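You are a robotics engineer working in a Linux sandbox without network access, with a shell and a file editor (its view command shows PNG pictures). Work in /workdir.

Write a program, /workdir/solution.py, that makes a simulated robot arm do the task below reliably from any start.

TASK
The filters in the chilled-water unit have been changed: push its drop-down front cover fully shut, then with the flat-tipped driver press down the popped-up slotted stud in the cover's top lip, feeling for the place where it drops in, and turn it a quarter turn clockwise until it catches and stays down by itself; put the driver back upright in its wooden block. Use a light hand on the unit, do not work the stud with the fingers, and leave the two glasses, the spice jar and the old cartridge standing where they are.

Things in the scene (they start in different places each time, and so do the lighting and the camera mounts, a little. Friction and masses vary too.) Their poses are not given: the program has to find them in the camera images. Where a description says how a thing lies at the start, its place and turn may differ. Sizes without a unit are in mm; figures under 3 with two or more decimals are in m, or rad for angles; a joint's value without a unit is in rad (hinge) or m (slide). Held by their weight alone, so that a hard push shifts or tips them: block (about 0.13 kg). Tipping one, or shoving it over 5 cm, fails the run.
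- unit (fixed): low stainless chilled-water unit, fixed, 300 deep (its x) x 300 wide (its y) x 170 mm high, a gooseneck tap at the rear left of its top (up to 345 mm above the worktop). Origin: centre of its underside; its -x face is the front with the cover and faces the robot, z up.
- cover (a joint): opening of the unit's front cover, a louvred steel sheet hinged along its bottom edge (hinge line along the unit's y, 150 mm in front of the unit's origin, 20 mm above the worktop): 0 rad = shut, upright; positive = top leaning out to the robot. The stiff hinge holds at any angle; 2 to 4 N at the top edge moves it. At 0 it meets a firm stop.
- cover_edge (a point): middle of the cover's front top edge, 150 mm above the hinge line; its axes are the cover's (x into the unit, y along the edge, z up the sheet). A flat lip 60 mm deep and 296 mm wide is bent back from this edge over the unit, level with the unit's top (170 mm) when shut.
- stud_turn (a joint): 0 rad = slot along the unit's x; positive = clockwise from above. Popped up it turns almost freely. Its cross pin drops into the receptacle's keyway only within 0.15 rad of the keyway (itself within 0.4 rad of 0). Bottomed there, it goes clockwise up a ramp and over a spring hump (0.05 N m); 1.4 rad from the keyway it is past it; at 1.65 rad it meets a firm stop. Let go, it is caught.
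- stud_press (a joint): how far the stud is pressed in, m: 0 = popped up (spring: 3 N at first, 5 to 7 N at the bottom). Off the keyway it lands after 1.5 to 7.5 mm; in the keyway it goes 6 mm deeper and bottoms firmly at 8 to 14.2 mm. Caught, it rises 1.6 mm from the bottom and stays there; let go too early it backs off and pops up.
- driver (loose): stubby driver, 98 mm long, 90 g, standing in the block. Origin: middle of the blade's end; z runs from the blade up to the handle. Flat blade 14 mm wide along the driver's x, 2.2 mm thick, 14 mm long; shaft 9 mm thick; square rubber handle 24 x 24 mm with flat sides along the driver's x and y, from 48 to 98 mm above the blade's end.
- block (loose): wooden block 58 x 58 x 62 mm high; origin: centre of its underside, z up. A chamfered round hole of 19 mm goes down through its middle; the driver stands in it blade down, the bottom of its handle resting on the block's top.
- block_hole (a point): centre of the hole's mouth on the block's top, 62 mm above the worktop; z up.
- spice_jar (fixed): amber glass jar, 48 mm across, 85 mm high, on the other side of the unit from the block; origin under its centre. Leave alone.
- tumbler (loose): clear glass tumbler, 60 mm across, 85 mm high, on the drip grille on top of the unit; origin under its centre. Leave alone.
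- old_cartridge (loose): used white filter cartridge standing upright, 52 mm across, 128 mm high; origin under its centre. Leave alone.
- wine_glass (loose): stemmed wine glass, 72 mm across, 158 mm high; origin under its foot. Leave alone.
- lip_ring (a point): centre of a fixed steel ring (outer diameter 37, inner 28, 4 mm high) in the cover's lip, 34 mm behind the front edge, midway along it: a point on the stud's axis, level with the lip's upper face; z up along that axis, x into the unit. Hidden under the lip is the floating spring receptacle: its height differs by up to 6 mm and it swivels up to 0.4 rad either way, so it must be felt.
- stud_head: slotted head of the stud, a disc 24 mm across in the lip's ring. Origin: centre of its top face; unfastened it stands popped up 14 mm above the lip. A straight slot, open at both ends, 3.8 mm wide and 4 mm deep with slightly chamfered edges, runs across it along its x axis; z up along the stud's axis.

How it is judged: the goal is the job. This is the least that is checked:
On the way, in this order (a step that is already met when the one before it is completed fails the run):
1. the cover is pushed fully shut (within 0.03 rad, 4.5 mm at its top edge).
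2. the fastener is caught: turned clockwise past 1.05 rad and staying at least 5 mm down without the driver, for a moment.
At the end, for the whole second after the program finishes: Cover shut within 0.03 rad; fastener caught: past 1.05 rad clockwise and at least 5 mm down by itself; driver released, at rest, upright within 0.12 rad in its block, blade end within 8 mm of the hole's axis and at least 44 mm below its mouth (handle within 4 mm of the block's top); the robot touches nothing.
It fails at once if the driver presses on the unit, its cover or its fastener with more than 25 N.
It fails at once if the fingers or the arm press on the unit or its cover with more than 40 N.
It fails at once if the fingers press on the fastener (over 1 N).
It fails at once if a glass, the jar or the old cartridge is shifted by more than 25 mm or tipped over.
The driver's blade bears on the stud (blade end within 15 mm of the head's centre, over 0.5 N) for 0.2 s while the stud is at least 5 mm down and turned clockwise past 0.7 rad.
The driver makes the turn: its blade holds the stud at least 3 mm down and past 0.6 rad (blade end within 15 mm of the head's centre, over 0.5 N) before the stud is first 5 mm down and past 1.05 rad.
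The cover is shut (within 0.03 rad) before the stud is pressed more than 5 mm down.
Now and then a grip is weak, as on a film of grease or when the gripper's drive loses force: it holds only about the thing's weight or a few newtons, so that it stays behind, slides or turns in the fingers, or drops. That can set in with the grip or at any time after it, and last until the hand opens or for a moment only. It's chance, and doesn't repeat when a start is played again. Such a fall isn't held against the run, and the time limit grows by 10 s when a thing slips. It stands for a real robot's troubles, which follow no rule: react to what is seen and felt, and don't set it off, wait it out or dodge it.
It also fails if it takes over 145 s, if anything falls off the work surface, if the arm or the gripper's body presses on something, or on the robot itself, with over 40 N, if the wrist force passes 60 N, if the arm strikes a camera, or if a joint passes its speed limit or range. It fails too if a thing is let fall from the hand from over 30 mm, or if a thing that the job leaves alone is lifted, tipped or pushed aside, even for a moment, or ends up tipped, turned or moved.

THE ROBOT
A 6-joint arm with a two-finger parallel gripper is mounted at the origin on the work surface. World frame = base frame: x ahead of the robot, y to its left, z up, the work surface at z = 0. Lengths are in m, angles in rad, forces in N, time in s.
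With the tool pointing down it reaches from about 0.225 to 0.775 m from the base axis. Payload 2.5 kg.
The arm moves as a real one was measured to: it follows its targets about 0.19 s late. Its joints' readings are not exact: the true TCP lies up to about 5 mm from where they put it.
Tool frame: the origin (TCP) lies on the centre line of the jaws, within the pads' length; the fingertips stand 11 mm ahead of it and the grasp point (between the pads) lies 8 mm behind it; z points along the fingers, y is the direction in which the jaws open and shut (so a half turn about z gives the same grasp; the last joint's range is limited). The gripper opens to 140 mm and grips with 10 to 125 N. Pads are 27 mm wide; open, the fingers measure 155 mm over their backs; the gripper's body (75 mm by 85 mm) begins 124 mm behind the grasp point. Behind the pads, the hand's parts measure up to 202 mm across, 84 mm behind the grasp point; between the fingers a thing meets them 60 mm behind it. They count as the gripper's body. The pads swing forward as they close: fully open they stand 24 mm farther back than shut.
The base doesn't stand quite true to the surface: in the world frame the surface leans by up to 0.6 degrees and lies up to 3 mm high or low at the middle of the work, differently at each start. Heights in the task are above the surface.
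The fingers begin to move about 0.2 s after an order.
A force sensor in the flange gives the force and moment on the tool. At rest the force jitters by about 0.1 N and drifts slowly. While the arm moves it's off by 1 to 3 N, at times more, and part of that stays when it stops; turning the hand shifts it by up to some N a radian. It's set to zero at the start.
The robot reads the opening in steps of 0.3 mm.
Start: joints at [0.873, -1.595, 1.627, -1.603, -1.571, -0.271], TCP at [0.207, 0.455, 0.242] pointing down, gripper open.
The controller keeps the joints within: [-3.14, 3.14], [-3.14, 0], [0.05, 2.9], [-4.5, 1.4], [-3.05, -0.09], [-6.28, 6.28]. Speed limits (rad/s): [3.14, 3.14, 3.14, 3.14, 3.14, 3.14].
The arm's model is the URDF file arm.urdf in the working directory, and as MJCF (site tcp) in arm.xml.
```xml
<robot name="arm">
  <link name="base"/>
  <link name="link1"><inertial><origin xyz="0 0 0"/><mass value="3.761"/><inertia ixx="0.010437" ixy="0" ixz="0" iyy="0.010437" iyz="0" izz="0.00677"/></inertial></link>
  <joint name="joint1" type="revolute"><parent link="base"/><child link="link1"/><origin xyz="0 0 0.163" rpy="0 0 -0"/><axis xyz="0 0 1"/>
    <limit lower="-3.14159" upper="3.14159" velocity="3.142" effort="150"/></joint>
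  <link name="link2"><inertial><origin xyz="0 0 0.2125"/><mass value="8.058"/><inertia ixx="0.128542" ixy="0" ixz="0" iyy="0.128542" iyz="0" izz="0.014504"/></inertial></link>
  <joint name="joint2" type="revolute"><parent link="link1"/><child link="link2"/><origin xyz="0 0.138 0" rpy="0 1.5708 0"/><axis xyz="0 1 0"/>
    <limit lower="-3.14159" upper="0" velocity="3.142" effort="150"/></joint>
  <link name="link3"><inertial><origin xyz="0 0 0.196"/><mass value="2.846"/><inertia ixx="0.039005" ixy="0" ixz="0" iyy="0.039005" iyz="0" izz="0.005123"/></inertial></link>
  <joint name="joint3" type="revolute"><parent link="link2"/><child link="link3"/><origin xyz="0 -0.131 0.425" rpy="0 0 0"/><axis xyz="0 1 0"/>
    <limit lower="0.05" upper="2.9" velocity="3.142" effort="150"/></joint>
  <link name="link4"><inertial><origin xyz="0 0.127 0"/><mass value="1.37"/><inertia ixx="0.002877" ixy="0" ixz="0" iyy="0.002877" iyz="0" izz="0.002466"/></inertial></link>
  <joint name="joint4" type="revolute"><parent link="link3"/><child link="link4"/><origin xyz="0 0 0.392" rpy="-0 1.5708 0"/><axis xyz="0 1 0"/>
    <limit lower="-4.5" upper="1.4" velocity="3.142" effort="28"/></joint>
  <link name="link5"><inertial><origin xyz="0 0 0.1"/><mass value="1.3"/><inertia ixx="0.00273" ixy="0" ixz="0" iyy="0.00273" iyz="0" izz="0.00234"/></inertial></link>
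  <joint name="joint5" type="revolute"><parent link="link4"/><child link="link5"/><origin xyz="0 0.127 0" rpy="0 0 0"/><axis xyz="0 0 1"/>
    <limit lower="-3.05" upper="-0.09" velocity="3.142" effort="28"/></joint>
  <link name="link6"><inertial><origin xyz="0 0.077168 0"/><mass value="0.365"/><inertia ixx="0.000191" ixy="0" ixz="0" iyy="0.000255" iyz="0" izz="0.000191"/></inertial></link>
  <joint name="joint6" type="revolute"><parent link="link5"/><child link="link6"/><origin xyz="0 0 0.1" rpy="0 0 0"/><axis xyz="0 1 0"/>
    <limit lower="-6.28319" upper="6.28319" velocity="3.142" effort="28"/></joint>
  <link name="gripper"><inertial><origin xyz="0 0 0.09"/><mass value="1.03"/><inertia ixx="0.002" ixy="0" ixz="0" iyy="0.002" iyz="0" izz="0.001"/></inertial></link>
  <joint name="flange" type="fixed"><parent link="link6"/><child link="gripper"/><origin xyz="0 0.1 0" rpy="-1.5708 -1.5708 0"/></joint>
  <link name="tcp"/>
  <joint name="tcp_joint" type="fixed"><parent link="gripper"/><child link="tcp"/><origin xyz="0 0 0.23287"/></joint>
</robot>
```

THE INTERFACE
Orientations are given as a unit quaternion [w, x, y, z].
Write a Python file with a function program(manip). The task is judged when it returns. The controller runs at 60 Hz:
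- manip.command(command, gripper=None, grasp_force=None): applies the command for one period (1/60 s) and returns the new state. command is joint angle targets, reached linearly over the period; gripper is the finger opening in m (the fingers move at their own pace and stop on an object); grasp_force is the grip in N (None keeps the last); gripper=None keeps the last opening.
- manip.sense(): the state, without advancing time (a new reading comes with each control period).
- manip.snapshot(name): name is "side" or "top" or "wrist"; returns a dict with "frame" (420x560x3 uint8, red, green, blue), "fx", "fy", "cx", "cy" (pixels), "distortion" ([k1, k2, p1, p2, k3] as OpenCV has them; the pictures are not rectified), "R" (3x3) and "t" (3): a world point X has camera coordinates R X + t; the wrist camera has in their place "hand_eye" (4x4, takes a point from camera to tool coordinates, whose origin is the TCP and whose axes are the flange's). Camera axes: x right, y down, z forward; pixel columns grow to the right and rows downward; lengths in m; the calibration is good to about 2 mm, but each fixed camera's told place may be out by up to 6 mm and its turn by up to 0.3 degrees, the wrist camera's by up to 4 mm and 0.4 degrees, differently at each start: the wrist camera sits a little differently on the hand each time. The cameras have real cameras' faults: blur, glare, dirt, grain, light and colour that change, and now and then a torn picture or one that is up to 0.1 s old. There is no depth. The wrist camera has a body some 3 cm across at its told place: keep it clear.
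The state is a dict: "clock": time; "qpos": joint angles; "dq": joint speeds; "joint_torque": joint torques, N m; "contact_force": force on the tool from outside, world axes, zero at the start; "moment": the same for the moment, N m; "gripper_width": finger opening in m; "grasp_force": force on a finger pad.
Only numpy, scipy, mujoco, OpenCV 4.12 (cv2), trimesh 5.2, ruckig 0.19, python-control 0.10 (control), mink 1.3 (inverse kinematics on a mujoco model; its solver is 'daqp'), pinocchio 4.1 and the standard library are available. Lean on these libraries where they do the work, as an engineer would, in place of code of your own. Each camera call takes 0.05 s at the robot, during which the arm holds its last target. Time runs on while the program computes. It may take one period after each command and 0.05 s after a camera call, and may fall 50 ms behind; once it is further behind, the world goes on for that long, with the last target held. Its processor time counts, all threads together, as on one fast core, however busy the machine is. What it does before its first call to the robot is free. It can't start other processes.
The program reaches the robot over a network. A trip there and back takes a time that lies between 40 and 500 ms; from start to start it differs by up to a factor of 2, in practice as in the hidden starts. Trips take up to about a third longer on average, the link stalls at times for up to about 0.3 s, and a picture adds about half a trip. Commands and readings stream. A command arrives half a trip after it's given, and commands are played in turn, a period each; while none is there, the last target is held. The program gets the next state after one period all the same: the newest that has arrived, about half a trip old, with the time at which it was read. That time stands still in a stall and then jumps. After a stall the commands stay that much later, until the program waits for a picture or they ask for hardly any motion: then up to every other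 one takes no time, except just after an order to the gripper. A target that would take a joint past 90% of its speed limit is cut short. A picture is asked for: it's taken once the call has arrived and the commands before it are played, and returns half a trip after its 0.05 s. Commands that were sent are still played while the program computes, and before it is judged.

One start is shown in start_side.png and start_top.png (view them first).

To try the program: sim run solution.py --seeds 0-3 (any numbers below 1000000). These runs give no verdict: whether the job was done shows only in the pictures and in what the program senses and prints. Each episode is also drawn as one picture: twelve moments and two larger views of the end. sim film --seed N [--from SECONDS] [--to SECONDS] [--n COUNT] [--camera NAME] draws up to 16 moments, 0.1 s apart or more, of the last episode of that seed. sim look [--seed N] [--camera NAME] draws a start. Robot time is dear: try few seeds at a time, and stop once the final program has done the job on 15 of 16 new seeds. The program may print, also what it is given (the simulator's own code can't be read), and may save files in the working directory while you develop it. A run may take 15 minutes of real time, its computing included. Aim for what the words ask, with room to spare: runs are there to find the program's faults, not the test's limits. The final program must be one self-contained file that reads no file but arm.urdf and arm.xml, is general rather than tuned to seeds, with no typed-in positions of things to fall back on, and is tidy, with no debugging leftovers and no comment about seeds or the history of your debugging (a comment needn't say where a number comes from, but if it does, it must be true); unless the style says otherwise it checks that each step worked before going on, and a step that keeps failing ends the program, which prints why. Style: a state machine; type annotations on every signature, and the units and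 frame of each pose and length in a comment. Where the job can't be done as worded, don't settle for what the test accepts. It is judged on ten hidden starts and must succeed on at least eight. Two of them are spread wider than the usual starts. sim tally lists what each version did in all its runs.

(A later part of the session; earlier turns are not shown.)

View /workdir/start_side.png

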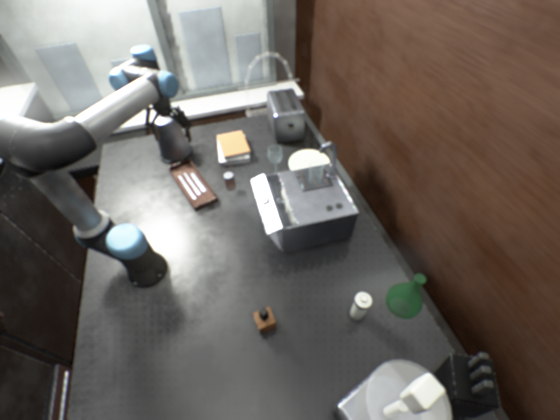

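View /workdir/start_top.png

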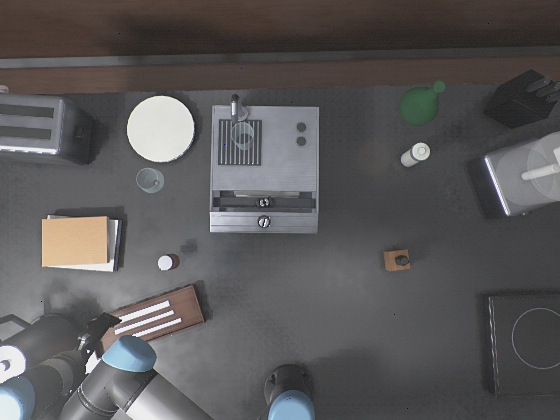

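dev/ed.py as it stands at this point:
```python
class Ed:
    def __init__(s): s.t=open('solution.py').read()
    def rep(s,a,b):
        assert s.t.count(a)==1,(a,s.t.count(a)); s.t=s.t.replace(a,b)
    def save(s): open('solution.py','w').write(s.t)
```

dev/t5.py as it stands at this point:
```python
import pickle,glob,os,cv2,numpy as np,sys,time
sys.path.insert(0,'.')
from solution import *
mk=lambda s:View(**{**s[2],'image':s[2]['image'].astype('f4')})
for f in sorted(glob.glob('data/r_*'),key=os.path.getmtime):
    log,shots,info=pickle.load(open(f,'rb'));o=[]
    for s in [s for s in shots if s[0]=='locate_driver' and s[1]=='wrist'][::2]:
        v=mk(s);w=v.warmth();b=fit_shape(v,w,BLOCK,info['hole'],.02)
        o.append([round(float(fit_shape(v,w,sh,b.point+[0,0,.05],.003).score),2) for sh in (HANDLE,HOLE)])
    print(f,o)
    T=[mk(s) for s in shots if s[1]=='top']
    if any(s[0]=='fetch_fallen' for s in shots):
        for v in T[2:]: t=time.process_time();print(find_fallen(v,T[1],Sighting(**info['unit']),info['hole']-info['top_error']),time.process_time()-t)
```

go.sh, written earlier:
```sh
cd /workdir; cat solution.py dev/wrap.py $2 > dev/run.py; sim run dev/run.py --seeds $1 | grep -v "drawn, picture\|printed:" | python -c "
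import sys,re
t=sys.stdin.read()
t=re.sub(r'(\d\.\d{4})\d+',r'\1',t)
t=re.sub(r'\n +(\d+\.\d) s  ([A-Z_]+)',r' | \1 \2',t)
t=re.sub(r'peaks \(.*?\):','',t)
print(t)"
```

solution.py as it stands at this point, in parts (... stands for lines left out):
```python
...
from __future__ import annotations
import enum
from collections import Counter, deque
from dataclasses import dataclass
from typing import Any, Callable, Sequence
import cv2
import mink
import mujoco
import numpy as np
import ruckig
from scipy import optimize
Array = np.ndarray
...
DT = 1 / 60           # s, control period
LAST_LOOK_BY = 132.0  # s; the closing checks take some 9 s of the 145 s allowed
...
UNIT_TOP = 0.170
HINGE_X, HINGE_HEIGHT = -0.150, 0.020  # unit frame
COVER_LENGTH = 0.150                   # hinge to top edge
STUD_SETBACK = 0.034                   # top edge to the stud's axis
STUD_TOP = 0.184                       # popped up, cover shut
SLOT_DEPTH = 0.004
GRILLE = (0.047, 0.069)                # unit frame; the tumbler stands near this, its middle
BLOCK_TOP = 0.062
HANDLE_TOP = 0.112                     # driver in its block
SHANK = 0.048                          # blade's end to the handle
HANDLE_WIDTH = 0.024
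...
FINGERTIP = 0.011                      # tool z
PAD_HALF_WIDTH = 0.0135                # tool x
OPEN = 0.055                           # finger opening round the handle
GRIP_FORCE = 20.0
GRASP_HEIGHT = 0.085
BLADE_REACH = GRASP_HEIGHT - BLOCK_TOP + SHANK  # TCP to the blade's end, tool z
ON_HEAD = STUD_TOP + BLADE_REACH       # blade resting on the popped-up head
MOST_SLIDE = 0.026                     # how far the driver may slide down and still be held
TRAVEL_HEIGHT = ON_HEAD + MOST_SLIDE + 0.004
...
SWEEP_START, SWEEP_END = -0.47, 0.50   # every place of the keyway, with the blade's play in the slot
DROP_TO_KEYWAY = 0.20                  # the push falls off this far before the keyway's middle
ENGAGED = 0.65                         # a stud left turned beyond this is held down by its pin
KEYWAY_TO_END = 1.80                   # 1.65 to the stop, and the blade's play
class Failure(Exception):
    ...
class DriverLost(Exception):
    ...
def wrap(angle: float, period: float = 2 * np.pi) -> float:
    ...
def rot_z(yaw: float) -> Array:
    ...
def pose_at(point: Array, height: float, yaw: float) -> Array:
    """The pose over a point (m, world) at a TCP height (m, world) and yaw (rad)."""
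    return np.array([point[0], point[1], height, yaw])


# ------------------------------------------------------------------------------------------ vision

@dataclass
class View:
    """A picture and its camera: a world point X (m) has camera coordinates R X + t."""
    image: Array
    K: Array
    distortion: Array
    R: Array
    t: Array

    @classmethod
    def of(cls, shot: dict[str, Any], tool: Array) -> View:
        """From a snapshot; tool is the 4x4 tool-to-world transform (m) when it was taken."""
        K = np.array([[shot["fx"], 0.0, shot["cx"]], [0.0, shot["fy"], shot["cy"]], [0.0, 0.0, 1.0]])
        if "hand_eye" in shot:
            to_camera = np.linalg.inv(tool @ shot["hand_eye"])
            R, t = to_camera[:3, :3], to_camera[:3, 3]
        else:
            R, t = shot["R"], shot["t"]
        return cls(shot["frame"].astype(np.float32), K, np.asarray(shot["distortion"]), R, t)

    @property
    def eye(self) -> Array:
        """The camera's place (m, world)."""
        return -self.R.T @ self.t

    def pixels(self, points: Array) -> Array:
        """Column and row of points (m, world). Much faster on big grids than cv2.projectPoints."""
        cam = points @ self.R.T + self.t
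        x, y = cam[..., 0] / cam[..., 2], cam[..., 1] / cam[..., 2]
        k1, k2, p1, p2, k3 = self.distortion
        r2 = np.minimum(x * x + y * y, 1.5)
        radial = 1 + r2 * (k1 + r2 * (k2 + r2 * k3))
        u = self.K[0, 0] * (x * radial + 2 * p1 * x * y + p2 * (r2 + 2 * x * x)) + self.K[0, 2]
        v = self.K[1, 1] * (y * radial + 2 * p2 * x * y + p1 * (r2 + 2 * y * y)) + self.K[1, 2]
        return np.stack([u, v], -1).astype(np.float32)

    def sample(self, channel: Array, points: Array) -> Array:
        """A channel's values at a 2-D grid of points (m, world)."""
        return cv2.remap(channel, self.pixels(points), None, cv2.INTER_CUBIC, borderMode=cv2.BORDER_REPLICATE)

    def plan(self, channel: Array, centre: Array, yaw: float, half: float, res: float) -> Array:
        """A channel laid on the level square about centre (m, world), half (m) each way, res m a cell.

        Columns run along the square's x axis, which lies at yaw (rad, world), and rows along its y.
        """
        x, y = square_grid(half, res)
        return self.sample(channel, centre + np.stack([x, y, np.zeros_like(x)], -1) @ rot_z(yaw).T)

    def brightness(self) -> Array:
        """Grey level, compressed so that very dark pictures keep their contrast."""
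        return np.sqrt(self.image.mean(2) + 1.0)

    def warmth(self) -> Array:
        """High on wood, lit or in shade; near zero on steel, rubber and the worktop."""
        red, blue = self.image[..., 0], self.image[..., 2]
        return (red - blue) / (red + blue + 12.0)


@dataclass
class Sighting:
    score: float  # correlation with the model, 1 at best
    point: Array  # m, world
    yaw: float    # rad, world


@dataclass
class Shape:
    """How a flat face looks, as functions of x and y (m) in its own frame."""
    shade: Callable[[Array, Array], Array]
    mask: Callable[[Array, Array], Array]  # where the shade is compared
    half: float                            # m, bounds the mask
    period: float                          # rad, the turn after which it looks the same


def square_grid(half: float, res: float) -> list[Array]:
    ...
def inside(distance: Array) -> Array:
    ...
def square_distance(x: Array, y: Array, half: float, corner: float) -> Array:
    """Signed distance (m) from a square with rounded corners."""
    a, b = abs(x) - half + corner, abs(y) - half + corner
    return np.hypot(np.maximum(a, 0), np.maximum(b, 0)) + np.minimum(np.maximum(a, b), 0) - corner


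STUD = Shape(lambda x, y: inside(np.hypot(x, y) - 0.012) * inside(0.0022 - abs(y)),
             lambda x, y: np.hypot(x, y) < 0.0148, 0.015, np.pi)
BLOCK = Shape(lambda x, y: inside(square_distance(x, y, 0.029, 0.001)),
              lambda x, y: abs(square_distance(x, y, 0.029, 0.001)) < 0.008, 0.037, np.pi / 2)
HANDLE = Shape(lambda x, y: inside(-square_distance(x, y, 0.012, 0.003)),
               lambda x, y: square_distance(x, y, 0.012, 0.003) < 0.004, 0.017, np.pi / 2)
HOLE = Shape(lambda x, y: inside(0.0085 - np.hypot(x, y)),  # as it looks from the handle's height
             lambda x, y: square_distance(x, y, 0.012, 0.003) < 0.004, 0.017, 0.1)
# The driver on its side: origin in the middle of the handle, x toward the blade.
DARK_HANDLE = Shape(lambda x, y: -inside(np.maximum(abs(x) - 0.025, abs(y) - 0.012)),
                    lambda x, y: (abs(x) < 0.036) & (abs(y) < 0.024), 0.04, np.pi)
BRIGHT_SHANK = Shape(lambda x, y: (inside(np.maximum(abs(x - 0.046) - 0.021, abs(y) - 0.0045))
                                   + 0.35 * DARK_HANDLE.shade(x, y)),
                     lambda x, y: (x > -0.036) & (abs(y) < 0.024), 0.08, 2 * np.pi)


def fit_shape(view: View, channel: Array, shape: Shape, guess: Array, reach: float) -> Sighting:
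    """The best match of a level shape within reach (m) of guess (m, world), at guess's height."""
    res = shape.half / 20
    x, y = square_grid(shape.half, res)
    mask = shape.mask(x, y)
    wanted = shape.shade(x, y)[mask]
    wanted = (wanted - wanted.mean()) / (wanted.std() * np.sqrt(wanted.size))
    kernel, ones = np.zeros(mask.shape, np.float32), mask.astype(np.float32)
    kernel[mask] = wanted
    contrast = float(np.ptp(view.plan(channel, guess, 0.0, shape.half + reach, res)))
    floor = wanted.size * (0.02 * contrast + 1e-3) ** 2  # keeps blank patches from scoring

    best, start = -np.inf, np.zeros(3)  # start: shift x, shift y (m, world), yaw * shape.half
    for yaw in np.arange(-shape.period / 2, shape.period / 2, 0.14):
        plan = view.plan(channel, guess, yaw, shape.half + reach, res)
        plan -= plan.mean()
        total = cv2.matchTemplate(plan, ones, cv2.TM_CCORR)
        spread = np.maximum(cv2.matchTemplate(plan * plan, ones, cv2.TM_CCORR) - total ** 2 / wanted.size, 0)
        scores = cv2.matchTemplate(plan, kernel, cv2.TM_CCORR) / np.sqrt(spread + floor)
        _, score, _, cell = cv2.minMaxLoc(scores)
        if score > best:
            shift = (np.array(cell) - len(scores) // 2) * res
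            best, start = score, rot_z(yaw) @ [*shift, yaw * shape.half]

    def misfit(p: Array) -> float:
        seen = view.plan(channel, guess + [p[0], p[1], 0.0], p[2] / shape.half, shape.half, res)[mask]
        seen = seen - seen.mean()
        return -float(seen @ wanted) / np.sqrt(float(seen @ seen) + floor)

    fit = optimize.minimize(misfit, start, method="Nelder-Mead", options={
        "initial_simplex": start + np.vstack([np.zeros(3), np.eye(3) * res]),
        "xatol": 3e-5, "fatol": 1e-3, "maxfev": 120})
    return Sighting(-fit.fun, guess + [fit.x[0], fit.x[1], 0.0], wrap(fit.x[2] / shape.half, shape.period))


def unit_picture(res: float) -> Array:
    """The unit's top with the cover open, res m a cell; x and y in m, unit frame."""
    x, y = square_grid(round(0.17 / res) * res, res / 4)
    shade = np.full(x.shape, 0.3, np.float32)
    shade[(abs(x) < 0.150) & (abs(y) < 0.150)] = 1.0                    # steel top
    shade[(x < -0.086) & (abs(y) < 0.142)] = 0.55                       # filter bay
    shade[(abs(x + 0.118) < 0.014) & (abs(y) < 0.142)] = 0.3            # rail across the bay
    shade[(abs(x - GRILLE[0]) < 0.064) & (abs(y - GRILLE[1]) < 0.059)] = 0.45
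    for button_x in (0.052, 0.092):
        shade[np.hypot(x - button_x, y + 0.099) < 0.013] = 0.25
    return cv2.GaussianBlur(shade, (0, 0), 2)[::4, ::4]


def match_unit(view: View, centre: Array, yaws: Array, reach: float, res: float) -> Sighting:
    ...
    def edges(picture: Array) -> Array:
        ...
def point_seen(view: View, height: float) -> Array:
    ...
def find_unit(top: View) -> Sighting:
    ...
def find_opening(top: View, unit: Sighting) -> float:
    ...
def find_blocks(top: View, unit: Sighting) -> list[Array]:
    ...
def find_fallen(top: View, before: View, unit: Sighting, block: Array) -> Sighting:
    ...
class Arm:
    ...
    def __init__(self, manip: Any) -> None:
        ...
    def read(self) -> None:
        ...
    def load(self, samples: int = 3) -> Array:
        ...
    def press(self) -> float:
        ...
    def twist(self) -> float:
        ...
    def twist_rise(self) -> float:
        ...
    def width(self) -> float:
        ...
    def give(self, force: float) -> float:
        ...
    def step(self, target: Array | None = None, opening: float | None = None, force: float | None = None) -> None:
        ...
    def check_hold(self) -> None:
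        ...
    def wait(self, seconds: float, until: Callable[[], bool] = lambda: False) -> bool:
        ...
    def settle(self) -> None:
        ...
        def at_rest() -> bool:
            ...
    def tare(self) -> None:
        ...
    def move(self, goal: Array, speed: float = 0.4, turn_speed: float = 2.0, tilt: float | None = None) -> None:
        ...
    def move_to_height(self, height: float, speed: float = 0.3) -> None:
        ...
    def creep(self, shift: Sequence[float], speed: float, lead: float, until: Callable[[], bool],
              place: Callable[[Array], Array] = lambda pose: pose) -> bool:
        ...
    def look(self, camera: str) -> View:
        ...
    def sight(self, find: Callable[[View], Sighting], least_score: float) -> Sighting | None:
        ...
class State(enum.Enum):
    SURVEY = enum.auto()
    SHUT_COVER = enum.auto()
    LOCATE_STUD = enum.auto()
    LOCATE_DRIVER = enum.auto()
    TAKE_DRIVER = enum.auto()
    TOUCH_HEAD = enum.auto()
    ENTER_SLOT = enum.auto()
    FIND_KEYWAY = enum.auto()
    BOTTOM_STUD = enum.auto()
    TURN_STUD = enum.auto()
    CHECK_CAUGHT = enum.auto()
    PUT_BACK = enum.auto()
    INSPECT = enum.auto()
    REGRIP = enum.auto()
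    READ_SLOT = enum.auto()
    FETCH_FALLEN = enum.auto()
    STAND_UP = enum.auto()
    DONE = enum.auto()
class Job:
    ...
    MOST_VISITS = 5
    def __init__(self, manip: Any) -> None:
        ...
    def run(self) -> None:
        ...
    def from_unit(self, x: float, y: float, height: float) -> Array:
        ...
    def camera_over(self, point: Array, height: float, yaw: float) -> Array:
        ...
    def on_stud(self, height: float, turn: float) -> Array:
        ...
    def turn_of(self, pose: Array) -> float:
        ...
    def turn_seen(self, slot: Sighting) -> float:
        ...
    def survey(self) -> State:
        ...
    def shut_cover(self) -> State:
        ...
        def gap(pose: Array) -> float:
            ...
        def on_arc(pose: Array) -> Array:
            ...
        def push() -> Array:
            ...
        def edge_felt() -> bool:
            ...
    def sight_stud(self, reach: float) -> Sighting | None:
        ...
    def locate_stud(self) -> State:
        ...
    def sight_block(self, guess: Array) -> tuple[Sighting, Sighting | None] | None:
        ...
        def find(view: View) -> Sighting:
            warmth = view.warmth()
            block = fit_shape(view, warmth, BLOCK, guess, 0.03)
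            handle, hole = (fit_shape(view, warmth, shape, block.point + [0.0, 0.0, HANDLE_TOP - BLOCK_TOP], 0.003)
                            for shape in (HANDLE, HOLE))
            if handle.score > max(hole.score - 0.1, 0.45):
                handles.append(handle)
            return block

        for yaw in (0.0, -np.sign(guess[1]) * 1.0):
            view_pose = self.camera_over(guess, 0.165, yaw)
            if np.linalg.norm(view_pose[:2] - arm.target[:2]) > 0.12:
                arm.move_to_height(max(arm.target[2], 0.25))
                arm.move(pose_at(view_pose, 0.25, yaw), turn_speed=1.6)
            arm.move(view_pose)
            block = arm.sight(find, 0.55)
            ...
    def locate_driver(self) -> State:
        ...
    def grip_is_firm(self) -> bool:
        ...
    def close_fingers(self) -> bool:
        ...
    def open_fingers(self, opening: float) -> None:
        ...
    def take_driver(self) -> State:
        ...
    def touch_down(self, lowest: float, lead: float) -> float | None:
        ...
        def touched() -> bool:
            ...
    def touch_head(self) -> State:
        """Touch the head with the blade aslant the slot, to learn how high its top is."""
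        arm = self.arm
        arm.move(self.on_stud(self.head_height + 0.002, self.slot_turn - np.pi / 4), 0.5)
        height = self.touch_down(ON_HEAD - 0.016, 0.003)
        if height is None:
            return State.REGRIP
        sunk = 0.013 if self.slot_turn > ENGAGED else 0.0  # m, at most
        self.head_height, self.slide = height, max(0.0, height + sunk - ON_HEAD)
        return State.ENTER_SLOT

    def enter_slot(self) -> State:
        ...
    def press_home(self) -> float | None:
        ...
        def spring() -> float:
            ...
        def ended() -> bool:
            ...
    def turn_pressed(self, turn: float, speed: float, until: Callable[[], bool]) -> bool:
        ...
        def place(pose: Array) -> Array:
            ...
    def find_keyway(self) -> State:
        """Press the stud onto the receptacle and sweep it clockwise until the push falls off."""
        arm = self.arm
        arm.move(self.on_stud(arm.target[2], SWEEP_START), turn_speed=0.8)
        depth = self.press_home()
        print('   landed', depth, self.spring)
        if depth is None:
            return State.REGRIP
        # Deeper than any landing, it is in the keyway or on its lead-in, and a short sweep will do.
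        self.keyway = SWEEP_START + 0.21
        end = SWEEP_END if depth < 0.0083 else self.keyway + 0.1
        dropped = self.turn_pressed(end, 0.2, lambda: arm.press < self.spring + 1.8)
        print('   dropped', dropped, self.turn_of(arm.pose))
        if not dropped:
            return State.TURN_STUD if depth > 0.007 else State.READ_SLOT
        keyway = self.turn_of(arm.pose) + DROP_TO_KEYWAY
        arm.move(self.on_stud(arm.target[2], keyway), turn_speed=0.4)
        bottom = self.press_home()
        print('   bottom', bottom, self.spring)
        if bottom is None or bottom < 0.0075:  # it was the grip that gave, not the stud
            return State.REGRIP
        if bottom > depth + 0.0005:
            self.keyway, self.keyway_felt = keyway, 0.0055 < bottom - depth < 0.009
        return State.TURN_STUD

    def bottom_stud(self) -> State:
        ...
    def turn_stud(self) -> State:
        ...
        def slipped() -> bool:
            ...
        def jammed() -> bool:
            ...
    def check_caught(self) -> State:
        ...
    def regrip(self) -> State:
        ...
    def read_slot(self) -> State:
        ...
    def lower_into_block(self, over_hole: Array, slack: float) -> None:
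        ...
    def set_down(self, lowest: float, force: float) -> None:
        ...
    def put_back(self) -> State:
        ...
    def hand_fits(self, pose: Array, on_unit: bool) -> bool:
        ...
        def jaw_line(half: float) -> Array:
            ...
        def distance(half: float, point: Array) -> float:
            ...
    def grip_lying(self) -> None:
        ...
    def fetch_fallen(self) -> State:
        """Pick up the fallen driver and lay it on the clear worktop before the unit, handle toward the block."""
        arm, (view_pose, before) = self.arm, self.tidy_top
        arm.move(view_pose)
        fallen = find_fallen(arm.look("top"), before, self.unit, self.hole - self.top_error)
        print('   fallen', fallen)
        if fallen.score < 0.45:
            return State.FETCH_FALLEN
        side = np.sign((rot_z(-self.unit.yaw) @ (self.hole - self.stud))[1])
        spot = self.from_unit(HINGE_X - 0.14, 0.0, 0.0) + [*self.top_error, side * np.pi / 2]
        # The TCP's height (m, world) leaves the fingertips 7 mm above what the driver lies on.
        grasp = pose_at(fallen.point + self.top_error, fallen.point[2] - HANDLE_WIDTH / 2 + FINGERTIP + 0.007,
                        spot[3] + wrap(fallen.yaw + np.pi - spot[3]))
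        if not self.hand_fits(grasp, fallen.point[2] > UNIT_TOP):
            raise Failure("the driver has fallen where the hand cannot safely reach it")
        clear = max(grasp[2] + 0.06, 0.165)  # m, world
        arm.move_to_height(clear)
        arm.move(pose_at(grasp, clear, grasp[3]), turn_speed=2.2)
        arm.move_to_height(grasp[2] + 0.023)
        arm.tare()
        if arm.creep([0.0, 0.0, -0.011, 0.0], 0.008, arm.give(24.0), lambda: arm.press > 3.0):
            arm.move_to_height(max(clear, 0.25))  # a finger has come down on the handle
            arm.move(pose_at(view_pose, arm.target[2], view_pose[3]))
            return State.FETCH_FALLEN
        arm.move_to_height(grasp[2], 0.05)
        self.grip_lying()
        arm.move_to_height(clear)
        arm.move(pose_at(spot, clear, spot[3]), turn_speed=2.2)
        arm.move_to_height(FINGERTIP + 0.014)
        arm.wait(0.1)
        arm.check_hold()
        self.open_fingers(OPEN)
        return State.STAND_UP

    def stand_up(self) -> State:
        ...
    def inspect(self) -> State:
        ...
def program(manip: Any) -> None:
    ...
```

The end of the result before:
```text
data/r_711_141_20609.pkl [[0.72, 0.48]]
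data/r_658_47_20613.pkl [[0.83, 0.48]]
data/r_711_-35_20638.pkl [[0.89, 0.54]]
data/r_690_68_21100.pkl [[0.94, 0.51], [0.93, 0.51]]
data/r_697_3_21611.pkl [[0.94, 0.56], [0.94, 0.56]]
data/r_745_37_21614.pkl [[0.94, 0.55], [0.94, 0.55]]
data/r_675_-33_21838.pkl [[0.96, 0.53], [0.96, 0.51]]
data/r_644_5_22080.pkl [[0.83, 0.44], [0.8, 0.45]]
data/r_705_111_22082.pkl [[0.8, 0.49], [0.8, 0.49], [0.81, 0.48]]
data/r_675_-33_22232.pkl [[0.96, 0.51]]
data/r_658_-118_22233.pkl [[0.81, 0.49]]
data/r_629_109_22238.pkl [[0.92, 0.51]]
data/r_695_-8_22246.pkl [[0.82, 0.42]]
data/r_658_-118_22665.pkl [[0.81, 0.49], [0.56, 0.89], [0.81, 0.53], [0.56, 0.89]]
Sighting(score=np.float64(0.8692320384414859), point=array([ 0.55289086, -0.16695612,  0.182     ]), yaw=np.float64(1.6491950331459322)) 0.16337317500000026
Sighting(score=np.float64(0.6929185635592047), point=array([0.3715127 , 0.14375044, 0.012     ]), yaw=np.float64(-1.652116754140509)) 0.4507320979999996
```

```bash
cd /workdir; cat > dev/edit7.py <<'E'
from ed import Ed
e=Ed()
e.rep('''after which it looks the same
''','''after which it looks the same
    faint: float = 0.02                    # patches below this share of the contrast around score less
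''')
e.rep('(0.02 * contrast + 1e-3) ** 2  # keeps blank patches from scoring','(shape.faint * contrast + 1e-3) ** 2')
e.rep('0.04, np.pi)','0.04, np.pi, 0.1)')
e.rep('0.08, 2 * np.pi)','0.08, 2 * np.pi, 0.1)')
e.rep('fallen.score < 0.45','fallen.score < 0.25')
e.save()
E
python dev/edit7.py; python dev/t5.py | tail -2
(cat dev/f_drop.py; echo "WHEN='touch_head';AT=lambda j: 25 if j.hole[1]<0 else 60") > dev/f_d1.py; bash dev/go.sh 23-25 dev/f_d1.py
```

```text
Sighting(score=np.float64(0.7634777442038748), point=array([ 0.55280685, -0.1666398 ,  0.182     ]), yaw=np.float64(1.6517987850948894)) 0.16108471200000007
Sighting(score=np.float64(0.5957921376621401), point=array([ 0.3887062 , -0.15956544,  0.012     ]), yaw=np.float64(0.8902607244751701)) 0.44474050799999976
seed 23: ran (48.28 s, 1.76 s of it while the program computed)
   {'wrist_N': 14.98, 'joint_speed': 0.76} | 0.0 SURVEY | 0.5 SHUT_COVER | 14.2 LOCATE_STUD | 22.9 LOCATE_DRIVER
       [sight] None
       [sight] None
       [sight] None
       [sight] 0.59
       block 0.5938 handle None
       [sight] 0.59
       block 0.5875 handle None
    Stopped: the driver's block cannot be found
       [log] 702_-81_23022 end 46.6 grasp_yaw 0.0 cross 0.0 open 0.3600 head 0.0 camerr [-2.8 -1.4  0. ] {'shut_cover': 14.4}
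seed 24: ran (53.01 s, 1.86 s of it while the program computed)
   {'wrist_N': 18.51, 'joint_speed': 0.76} | 0.0 SURVEY | 0.5 SHUT_COVER | 15.5 LOCATE_STUD | 24.5 LOCATE_DRIVER
       [sight] None
       [sight] None
       [sight] None
       [sight] None
       [sight] None
       [sight] 0.56
       block 0.5582 handle None
    Stopped: the driver's block cannot be found
       [log] 656_-44_23021 end 51.3 grasp_yaw 0.0 cross 0.0 open 0.3850 head 0.0 camerr [2.1 3.1 0. ] {'shut_cover': 18.9}
seed 25: ran (139.68 s, 1.51 s of it while the program computed)
   {'wrist_N': 23.96, 'joint_speed': 0.89} | 0.0 SURVEY | 0.4 SHUT_COVER | 15.9 LOCATE_STUD | 24.2 LOCATE_DRIVER
       block 0.8412 handle (np.float64(0.8789), np.float64(0.2553)) | 29.7 TAKE_DRIVER
       grip True 0.0231 -0.0091 | 33.5 TOUCH_HEAD
       [drop at] 60
    The driver has slipped out of the fingers. | 36.3 LOCATE_DRIVER
       block 0.8451 handle None | 41.3 FETCH_FALLEN
       fallen Sighting(score=np.float64(0.6522), point=array([ 0.5881, -0.1950,  0.182     ]), yaw=np.float64(-0.6256)) | 55.9 STAND_UP
       seated 0.0884 | 83.3 LOCATE_DRIVER
       block 0.8468 handle (np.float64(0.8899), np.float64(-0.2787)) | 87.3 TAKE_DRIVER
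       grip True 0.0231 -0.0091 | 91.0 TOUCH_HEAD | 99.6 ENTER_SLOT
       try 0.0 0.0 0.0 2.0013e-05
       try 1.5707 0.0 0.0 -0.0039 | 107.7 FIND_KEYWAY
       landed 0.0010 2.8392
       dropped True -0.4074
       bottom 0.0084 4.6022 | 118.1 TURN_STUD
       turned 1.7767 -0.2694 6.9778 | 123.3 CHECK_CAUGHT
       after 0.0048 | 125.5 PUT_BACK
       seated 0.0852
    The stud was felt to catch and the driver to seat; no time is left for a last look.
       [log] 673_-100_23158 end 138.0 grasp_yaw -0.28 cross 1.57 open 0.4950 head 0.2554 camerr [-2.5  2.7  0. ] {'shut_cover': 16.9, 'touch_head': 4.9, 'enter_slot': 15.0, 'find_keyway': 13.9, 'turn_stud': 12.1, 'put_back': 18.9}
3 run
```

```bash
cd /workdir; cat > dev/v10.py <<'E'
import pickle,glob,os,cv2,numpy as np,sys
sys.path.insert(0,'.')
from solution import *
mk=lambda s:View(**{**s[2],'image':s[2]['image'].astype('f4')})
rows=[]
for f in ('702_-81_23022','656_-44_23021'):
    log,shots,info=pickle.load(open(f'data/r_{f}.pkl','rb'));r=[];g=info['block_places'][0]+info['top_error'];print(info['block_places'])
    for s in [s for s in shots if s[0]=='locate_driver' and s[1]=='wrist'][:4:2]:
        v=mk(s);w=v.warmth();print(fit_shape(v,w,BLOCK,g,.03))
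        r+=[v.plan(v.image,g,0,.07,.00035)[...,::-1],np.dstack([128+400*v.plan(w,g,0,.07,.00035)]*3)]
    rows.append(np.hstack(r))
cv2.imwrite('/tmp/m.png',np.vstack(rows).clip(0,255).astype('u1'))
E
python dev/v10.py
```

View /tmp/m.png

```text
[array([ 0.42501217, -0.44252131,  0.062     ]), array([0.29001217, 0.29847869, 0.062     ]), array([0.23301217, 0.27747869, 0.062     ])]
Sighting(score=np.float64(0.4095642244229274), point=array([ 0.41364286, -0.44467533,  0.062     ]), yaw=np.float64(-0.14636711295190263))
Sighting(score=np.float64(0.4739387917360632), point=array([ 0.42658332, -0.44825236,  0.062     ]), yaw=np.float64(-0.15340716800289278))
[array([0.4160406 , 0.28827309, 0.062     ]), array([ 0.4100406 , -0.35372691,  0.062     ]), array([0.2690406 , 0.30627309, 0.062     ])]
Sighting(score=np.float64(0.3404929069756538), point=array([0.41339874, 0.28125128, 0.062     ]), yaw=np.float64(-0.07292110477585001))
Sighting(score=np.float64(0.43543255780488666), point=array([0.4283556 , 0.27643497, 0.062     ]), yaw=np.float64(-0.08910070750861299))
```

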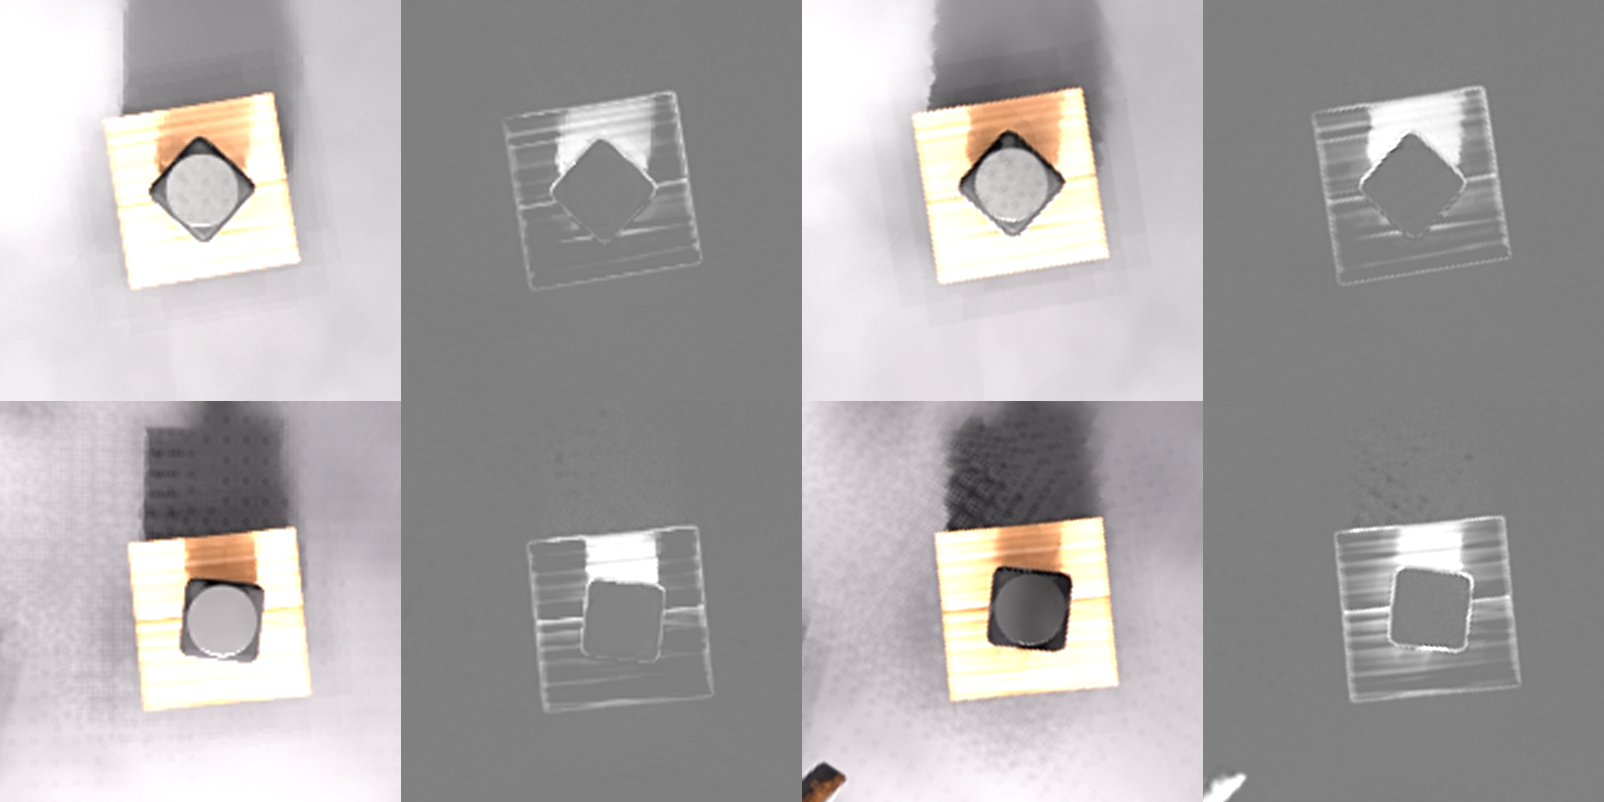

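```bash
cd /workdir; cat > dev/edit8.py <<'E'
from ed import Ed
e=Ed()
a=e.t.index('    def warmth'); b=e.t.index('\n\n@dataclass\nclass Sighting')
e.t=e.t[:a]+'''    def wood_channels(self) -> list[Array]:
        """Channels that are high on wood: for usual light, for burnt-out wood, and for poor colour."""
        red, blue = self.image[..., 0], self.image[..., 2]
        warmth = (red - blue) / (red + blue + 12.0)
        return [warmth, np.clip(np.maximum(warmth / 0.12, (red - 238) / 15), 0, 1), np.sqrt(red + 1.0)]
'''+e.t[b:]
e.rep('''def unit_picture''','''def fit_on_wood(view: View, shape: Shape, guess: Array, reach: float) -> Sighting:
    """As fit_shape, in whichever of the wood channels shows the shape best."""
    fits = []
    for channel in view.wood_channels():
        fits.append(fit_shape(view, channel, shape, guess, reach))
        if fits[-1].score > 0.9:
            break
    return max(fits, key=lambda fit: fit.score)


def unit_picture''')
e.rep('''            warmth = view.warmth()
            block = fit_shape(view, warmth, BLOCK, guess, 0.03)
            handle, hole = (fit_shape(view, warmth, shape, block.point + [0.0, 0.0, HANDLE_TOP - BLOCK_TOP], 0.003)
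                            for shape in (HANDLE, HOLE))
''','''            block = fit_on_wood(view, BLOCK, guess, 0.03)
            middle = block.point + [0.0, 0.0, HANDLE_TOP - BLOCK_TOP]
            handle, hole = fit_on_wood(view, HANDLE, middle, 0.004), fit_on_wood(view, HOLE, middle, 0.004)
''')
e.rep('arm.sight(find, 0.55)','arm.sight(find, 0.6)')
e.rep('ON_HEAD - 0.016, 0.003)','ON_HEAD - 0.016, 0.0024)')
e.rep('depth < 0.0083','depth < 0.0075')
e.rep('bottom < 0.0075','bottom < 0.007')
e.save()
E
python dev/edit8.py
cat > dev/t6.py <<'E'
import pickle,glob,os,cv2,numpy as np,sys,time
sys.path.insert(0,'.')
from solution import *
mk=lambda s:View(**{**s[2],'image':s[2]['image'].astype('f4')})
for f in sorted(glob.glob('data/r_*'),key=os.path.getmtime):
    log,shots,info=pickle.load(open(f,'rb'))
    g=info['hole'] if info['hole'].any() else info['block_places'][0]+info['top_error']
    S=[s for s in shots if s[0]=='locate_driver' and s[1]=='wrist']
    for s in (S[::2] if '230' in f[-9:] or '231' in f[-9:] else S[:1]):
        v=mk(s)
        if np.linalg.norm(v.eye[:2]-g[:2])>.03: g=np.r_[v.eye[:2],.062]
        B=[fit_shape(v,c,BLOCK,g,.03) for c in v.wood_channels()];b=max(B,key=lambda s:s.score)
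        H=[fit_shape(v,c,HANDLE,b.point+[0,0,.05],.004) for c in v.wood_channels()]
        print(f[7:],g[:2].round(2),' '.join(f'{x.score:.2f}({np.linalg.norm(x.point-b.point)*1e3:.1f})' for x in B),'|',' '.join(f'{x.score:.2f}/{x.yaw:.2f}({np.linalg.norm(x.point[:2]-b.point[:2])*1e3:.1f})' for x in H),'hole %.2f'%fit_on_wood(v,HOLE,b.point+[0,0,.05],.004).score)
E
python dev/t6.py
```

```text
711_141_20609.pkl [0.42 0.47] 0.83(0.0) 0.83(0.0) 0.82(0.1) | 0.72/-0.20(0.8) 0.72/-0.19(1.0) 0.72/-0.19(0.8) hole 0.48
658_47_20613.pkl [0.36 0.43] 0.76(2.1) 0.81(0.0) 0.73(1.5) | 0.82/0.52(0.3) 0.92/0.53(0.4) 0.76/0.53(0.8) hole 0.58
711_-35_20638.pkl [ 0.43 -0.38] 0.91(0.0) 0.90(2.0) 0.87(1.1) | 0.89/0.26(2.3) 0.90/0.25(1.3) 0.74/0.24(0.4) hole 0.59
690_68_21100.pkl [ 0.42 -0.33] 0.98(0.0) 0.99(0.0) 0.92(0.4) | 0.94/-0.63(0.1) 0.97/-0.64(0.0) 0.77/-0.63(0.9) hole 0.55
697_3_21611.pkl [0.42 0.27] 0.93(0.0) 0.90(2.4) 0.86(1.5) | 0.94/0.34(2.0) 0.90/0.32(1.8) 0.79/0.31(1.1) hole 0.59
745_37_21614.pkl [0.42 0.42] 0.94(0.0) 0.91(0.8) 0.88(1.3) | 0.94/-0.75(1.6) 0.92/-0.74(1.5) 0.81/-0.73(0.8) hole 0.58
675_-33_21838.pkl [ 0.4  -0.43] 0.93(0.0) 0.91(0.7) 0.90(0.2) | 0.96/-0.30(0.8) 0.97/-0.30(0.8) 0.83/-0.30(1.2) hole 0.55
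644_5_22080.pkl [ 0.36 -0.3 ] 0.96(0.3) 0.99(0.0) 0.93(0.3) | 0.83/-0.61(0.3) 0.93/-0.62(0.2) 0.82/-0.64(0.3) hole 0.50
705_111_22082.pkl [0.43 0.42] 0.86(0.1) 0.87(0.0) 0.87(0.1) | 0.80/0.09(0.3) 0.81/0.09(0.4) 0.79/0.06(0.2) hole 0.50
675_-33_22232.pkl [ 0.4  -0.43] 0.93(0.0) 0.91(0.6) 0.89(0.2) | 0.96/-0.30(0.8) 0.97/-0.30(0.8) 0.82/-0.30(1.2) hole 0.54
658_-118_22233.pkl [0.39 0.21] 0.87(1.2) 0.88(0.0) 0.87(0.1) | 0.81/-0.27(0.3) 0.81/-0.28(0.4) 0.79/-0.29(0.2) hole 0.50
629_109_22238.pkl [ 0.35 -0.27] 0.97(0.1) 0.99(0.0) 0.95(0.3) | 0.92/-0.72(0.9) 0.96/-0.71(1.0) 0.88/-0.71(1.0) hole 0.54
695_-8_22246.pkl [ 0.42 -0.34] 0.75(0.5) 0.28(4.5) 0.89(0.0) | 0.82/-0.37(0.5) 0.33/-0.37(1.1) 0.82/-0.37(0.8) hole 0.42
658_-118_22665.pkl [0.39 0.21] 0.87(0.9) 0.88(0.0) 0.87(0.2) | 0.81/-0.27(0.2) 0.81/-0.28(0.5) 0.80/-0.28(0.3) hole 0.50
656_-44_23021.pkl [0.42 0.28] 0.34(13.0) 0.90(0.0) 0.57(1.0) | 0.40/0.15(0.2) 0.90/0.11(1.4) 0.63/0.09(2.2) hole 0.59
656_-44_23021.pkl [0.42 0.28] 0.44(2.6) 0.90(0.0) 0.67(1.1) | 0.50/0.09(1.1) 0.87/0.13(1.8) 0.92/0.12(1.8) hole 0.60
656_-44_23021.pkl [ 0.41 -0.37] 0.16(8.7) 0.41(0.0) 0.29(21.1) | 0.25/0.44(8.7) 0.32/0.41(21.6) 0.37/0.41(21.9) hole 0.11
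656_-44_23021.pkl [ 0.41 -0.37] 0.17(15.5) 0.42(0.0) 0.33(15.8) | 0.26/0.44(5.2) 0.33/-0.13(22.5) 0.31/0.15(21.0) hole 0.15
656_-44_23021.pkl [0.27 0.29] 0.52(53.1) 0.55(0.0) 0.47(38.6) | 0.25/0.27(7.5) 0.05/0.30(4.9) 0.01/0.30(2.6) hole 0.23
656_-44_23021.pkl [0.27 0.29] 0.55(0.0) 0.55(2.7) 0.46(11.9) | 0.41/0.28(3.7) 0.01/-0.52(5.7) 0.28/0.29(22.8) hole 0.29
702_-81_23022.pkl [ 0.42 -0.44] 0.41(8.2) 0.84(0.0) 0.66(1.9) | 0.53/0.74(0.8) 0.94/0.77(0.6) 0.56/0.74(1.2) hole 0.57
702_-81_23022.pkl [ 0.42 -0.44] 0.47(4.0) 0.84(0.0) 0.66(1.7) | 0.57/0.75(1.0) 0.95/0.73(0.4) 0.54/0.73(0.8) hole 0.56
702_-81_23022.pkl [0.29 0.3 ] 0.55(0.0) 0.55(1.0) 0.45(12.1) | 0.40/0.30(5.2) 0.01/0.74(5.5) 0.22/0.30(7.7) hole 0.23
702_-81_23022.pkl [0.29 0.3 ] 0.55(0.0) 0.55(0.5) 0.45(11.1) | 0.40/0.30(4.7) 0.01/-0.37(5.0) 0.22/0.30(7.9) hole 0.23
702_-81_23022.pkl [0.29 0.3 ] 0.60(0.0) 0.55(0.4) 0.41(11.1) | 0.38/0.29(5.1) 0.01/-0.51(5.5) 0.32/0.29(31.6) hole 0.23
702_-81_23022.pkl [0.23 0.28] 0.59(0.0) 0.55(5.1) 0.49(4.3) | 0.43/0.31(9.0) 0.02/-0.50(5.0) 0.00/0.31(3.7) hole 0.34
673_-100_23158.pkl [0.42 0.32] 0.84(0.0) 0.48(3.5) 0.83(1.9) | 0.88/0.26(1.9) 0.24/0.24(2.1) 0.70/0.26(1.3) hole 0.52
673_-100_23158.pkl [0.42 0.32] 0.84(2.0) 0.39(1.1) 0.91(0.0) | 0.46/-0.20(9.1) 0.34/0.18(5.5) 0.53/0.46(3.4) hole 0.94
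673_-100_23158.pkl [0.42 0.32] 0.85(1.7) 0.45(0.9) 0.91(0.0) | 0.45/-0.35(9.0) 0.33/0.61(5.4) 0.53/0.46(3.4) hole 0.94
673_-100_23158.pkl [0.42 0.32] 0.83(0.0) 0.42(2.6) 0.82(2.1) | 0.88/-0.26(0.8) 0.24/-0.18(1.9) 0.69/-0.28(1.1) hole 0.52
```

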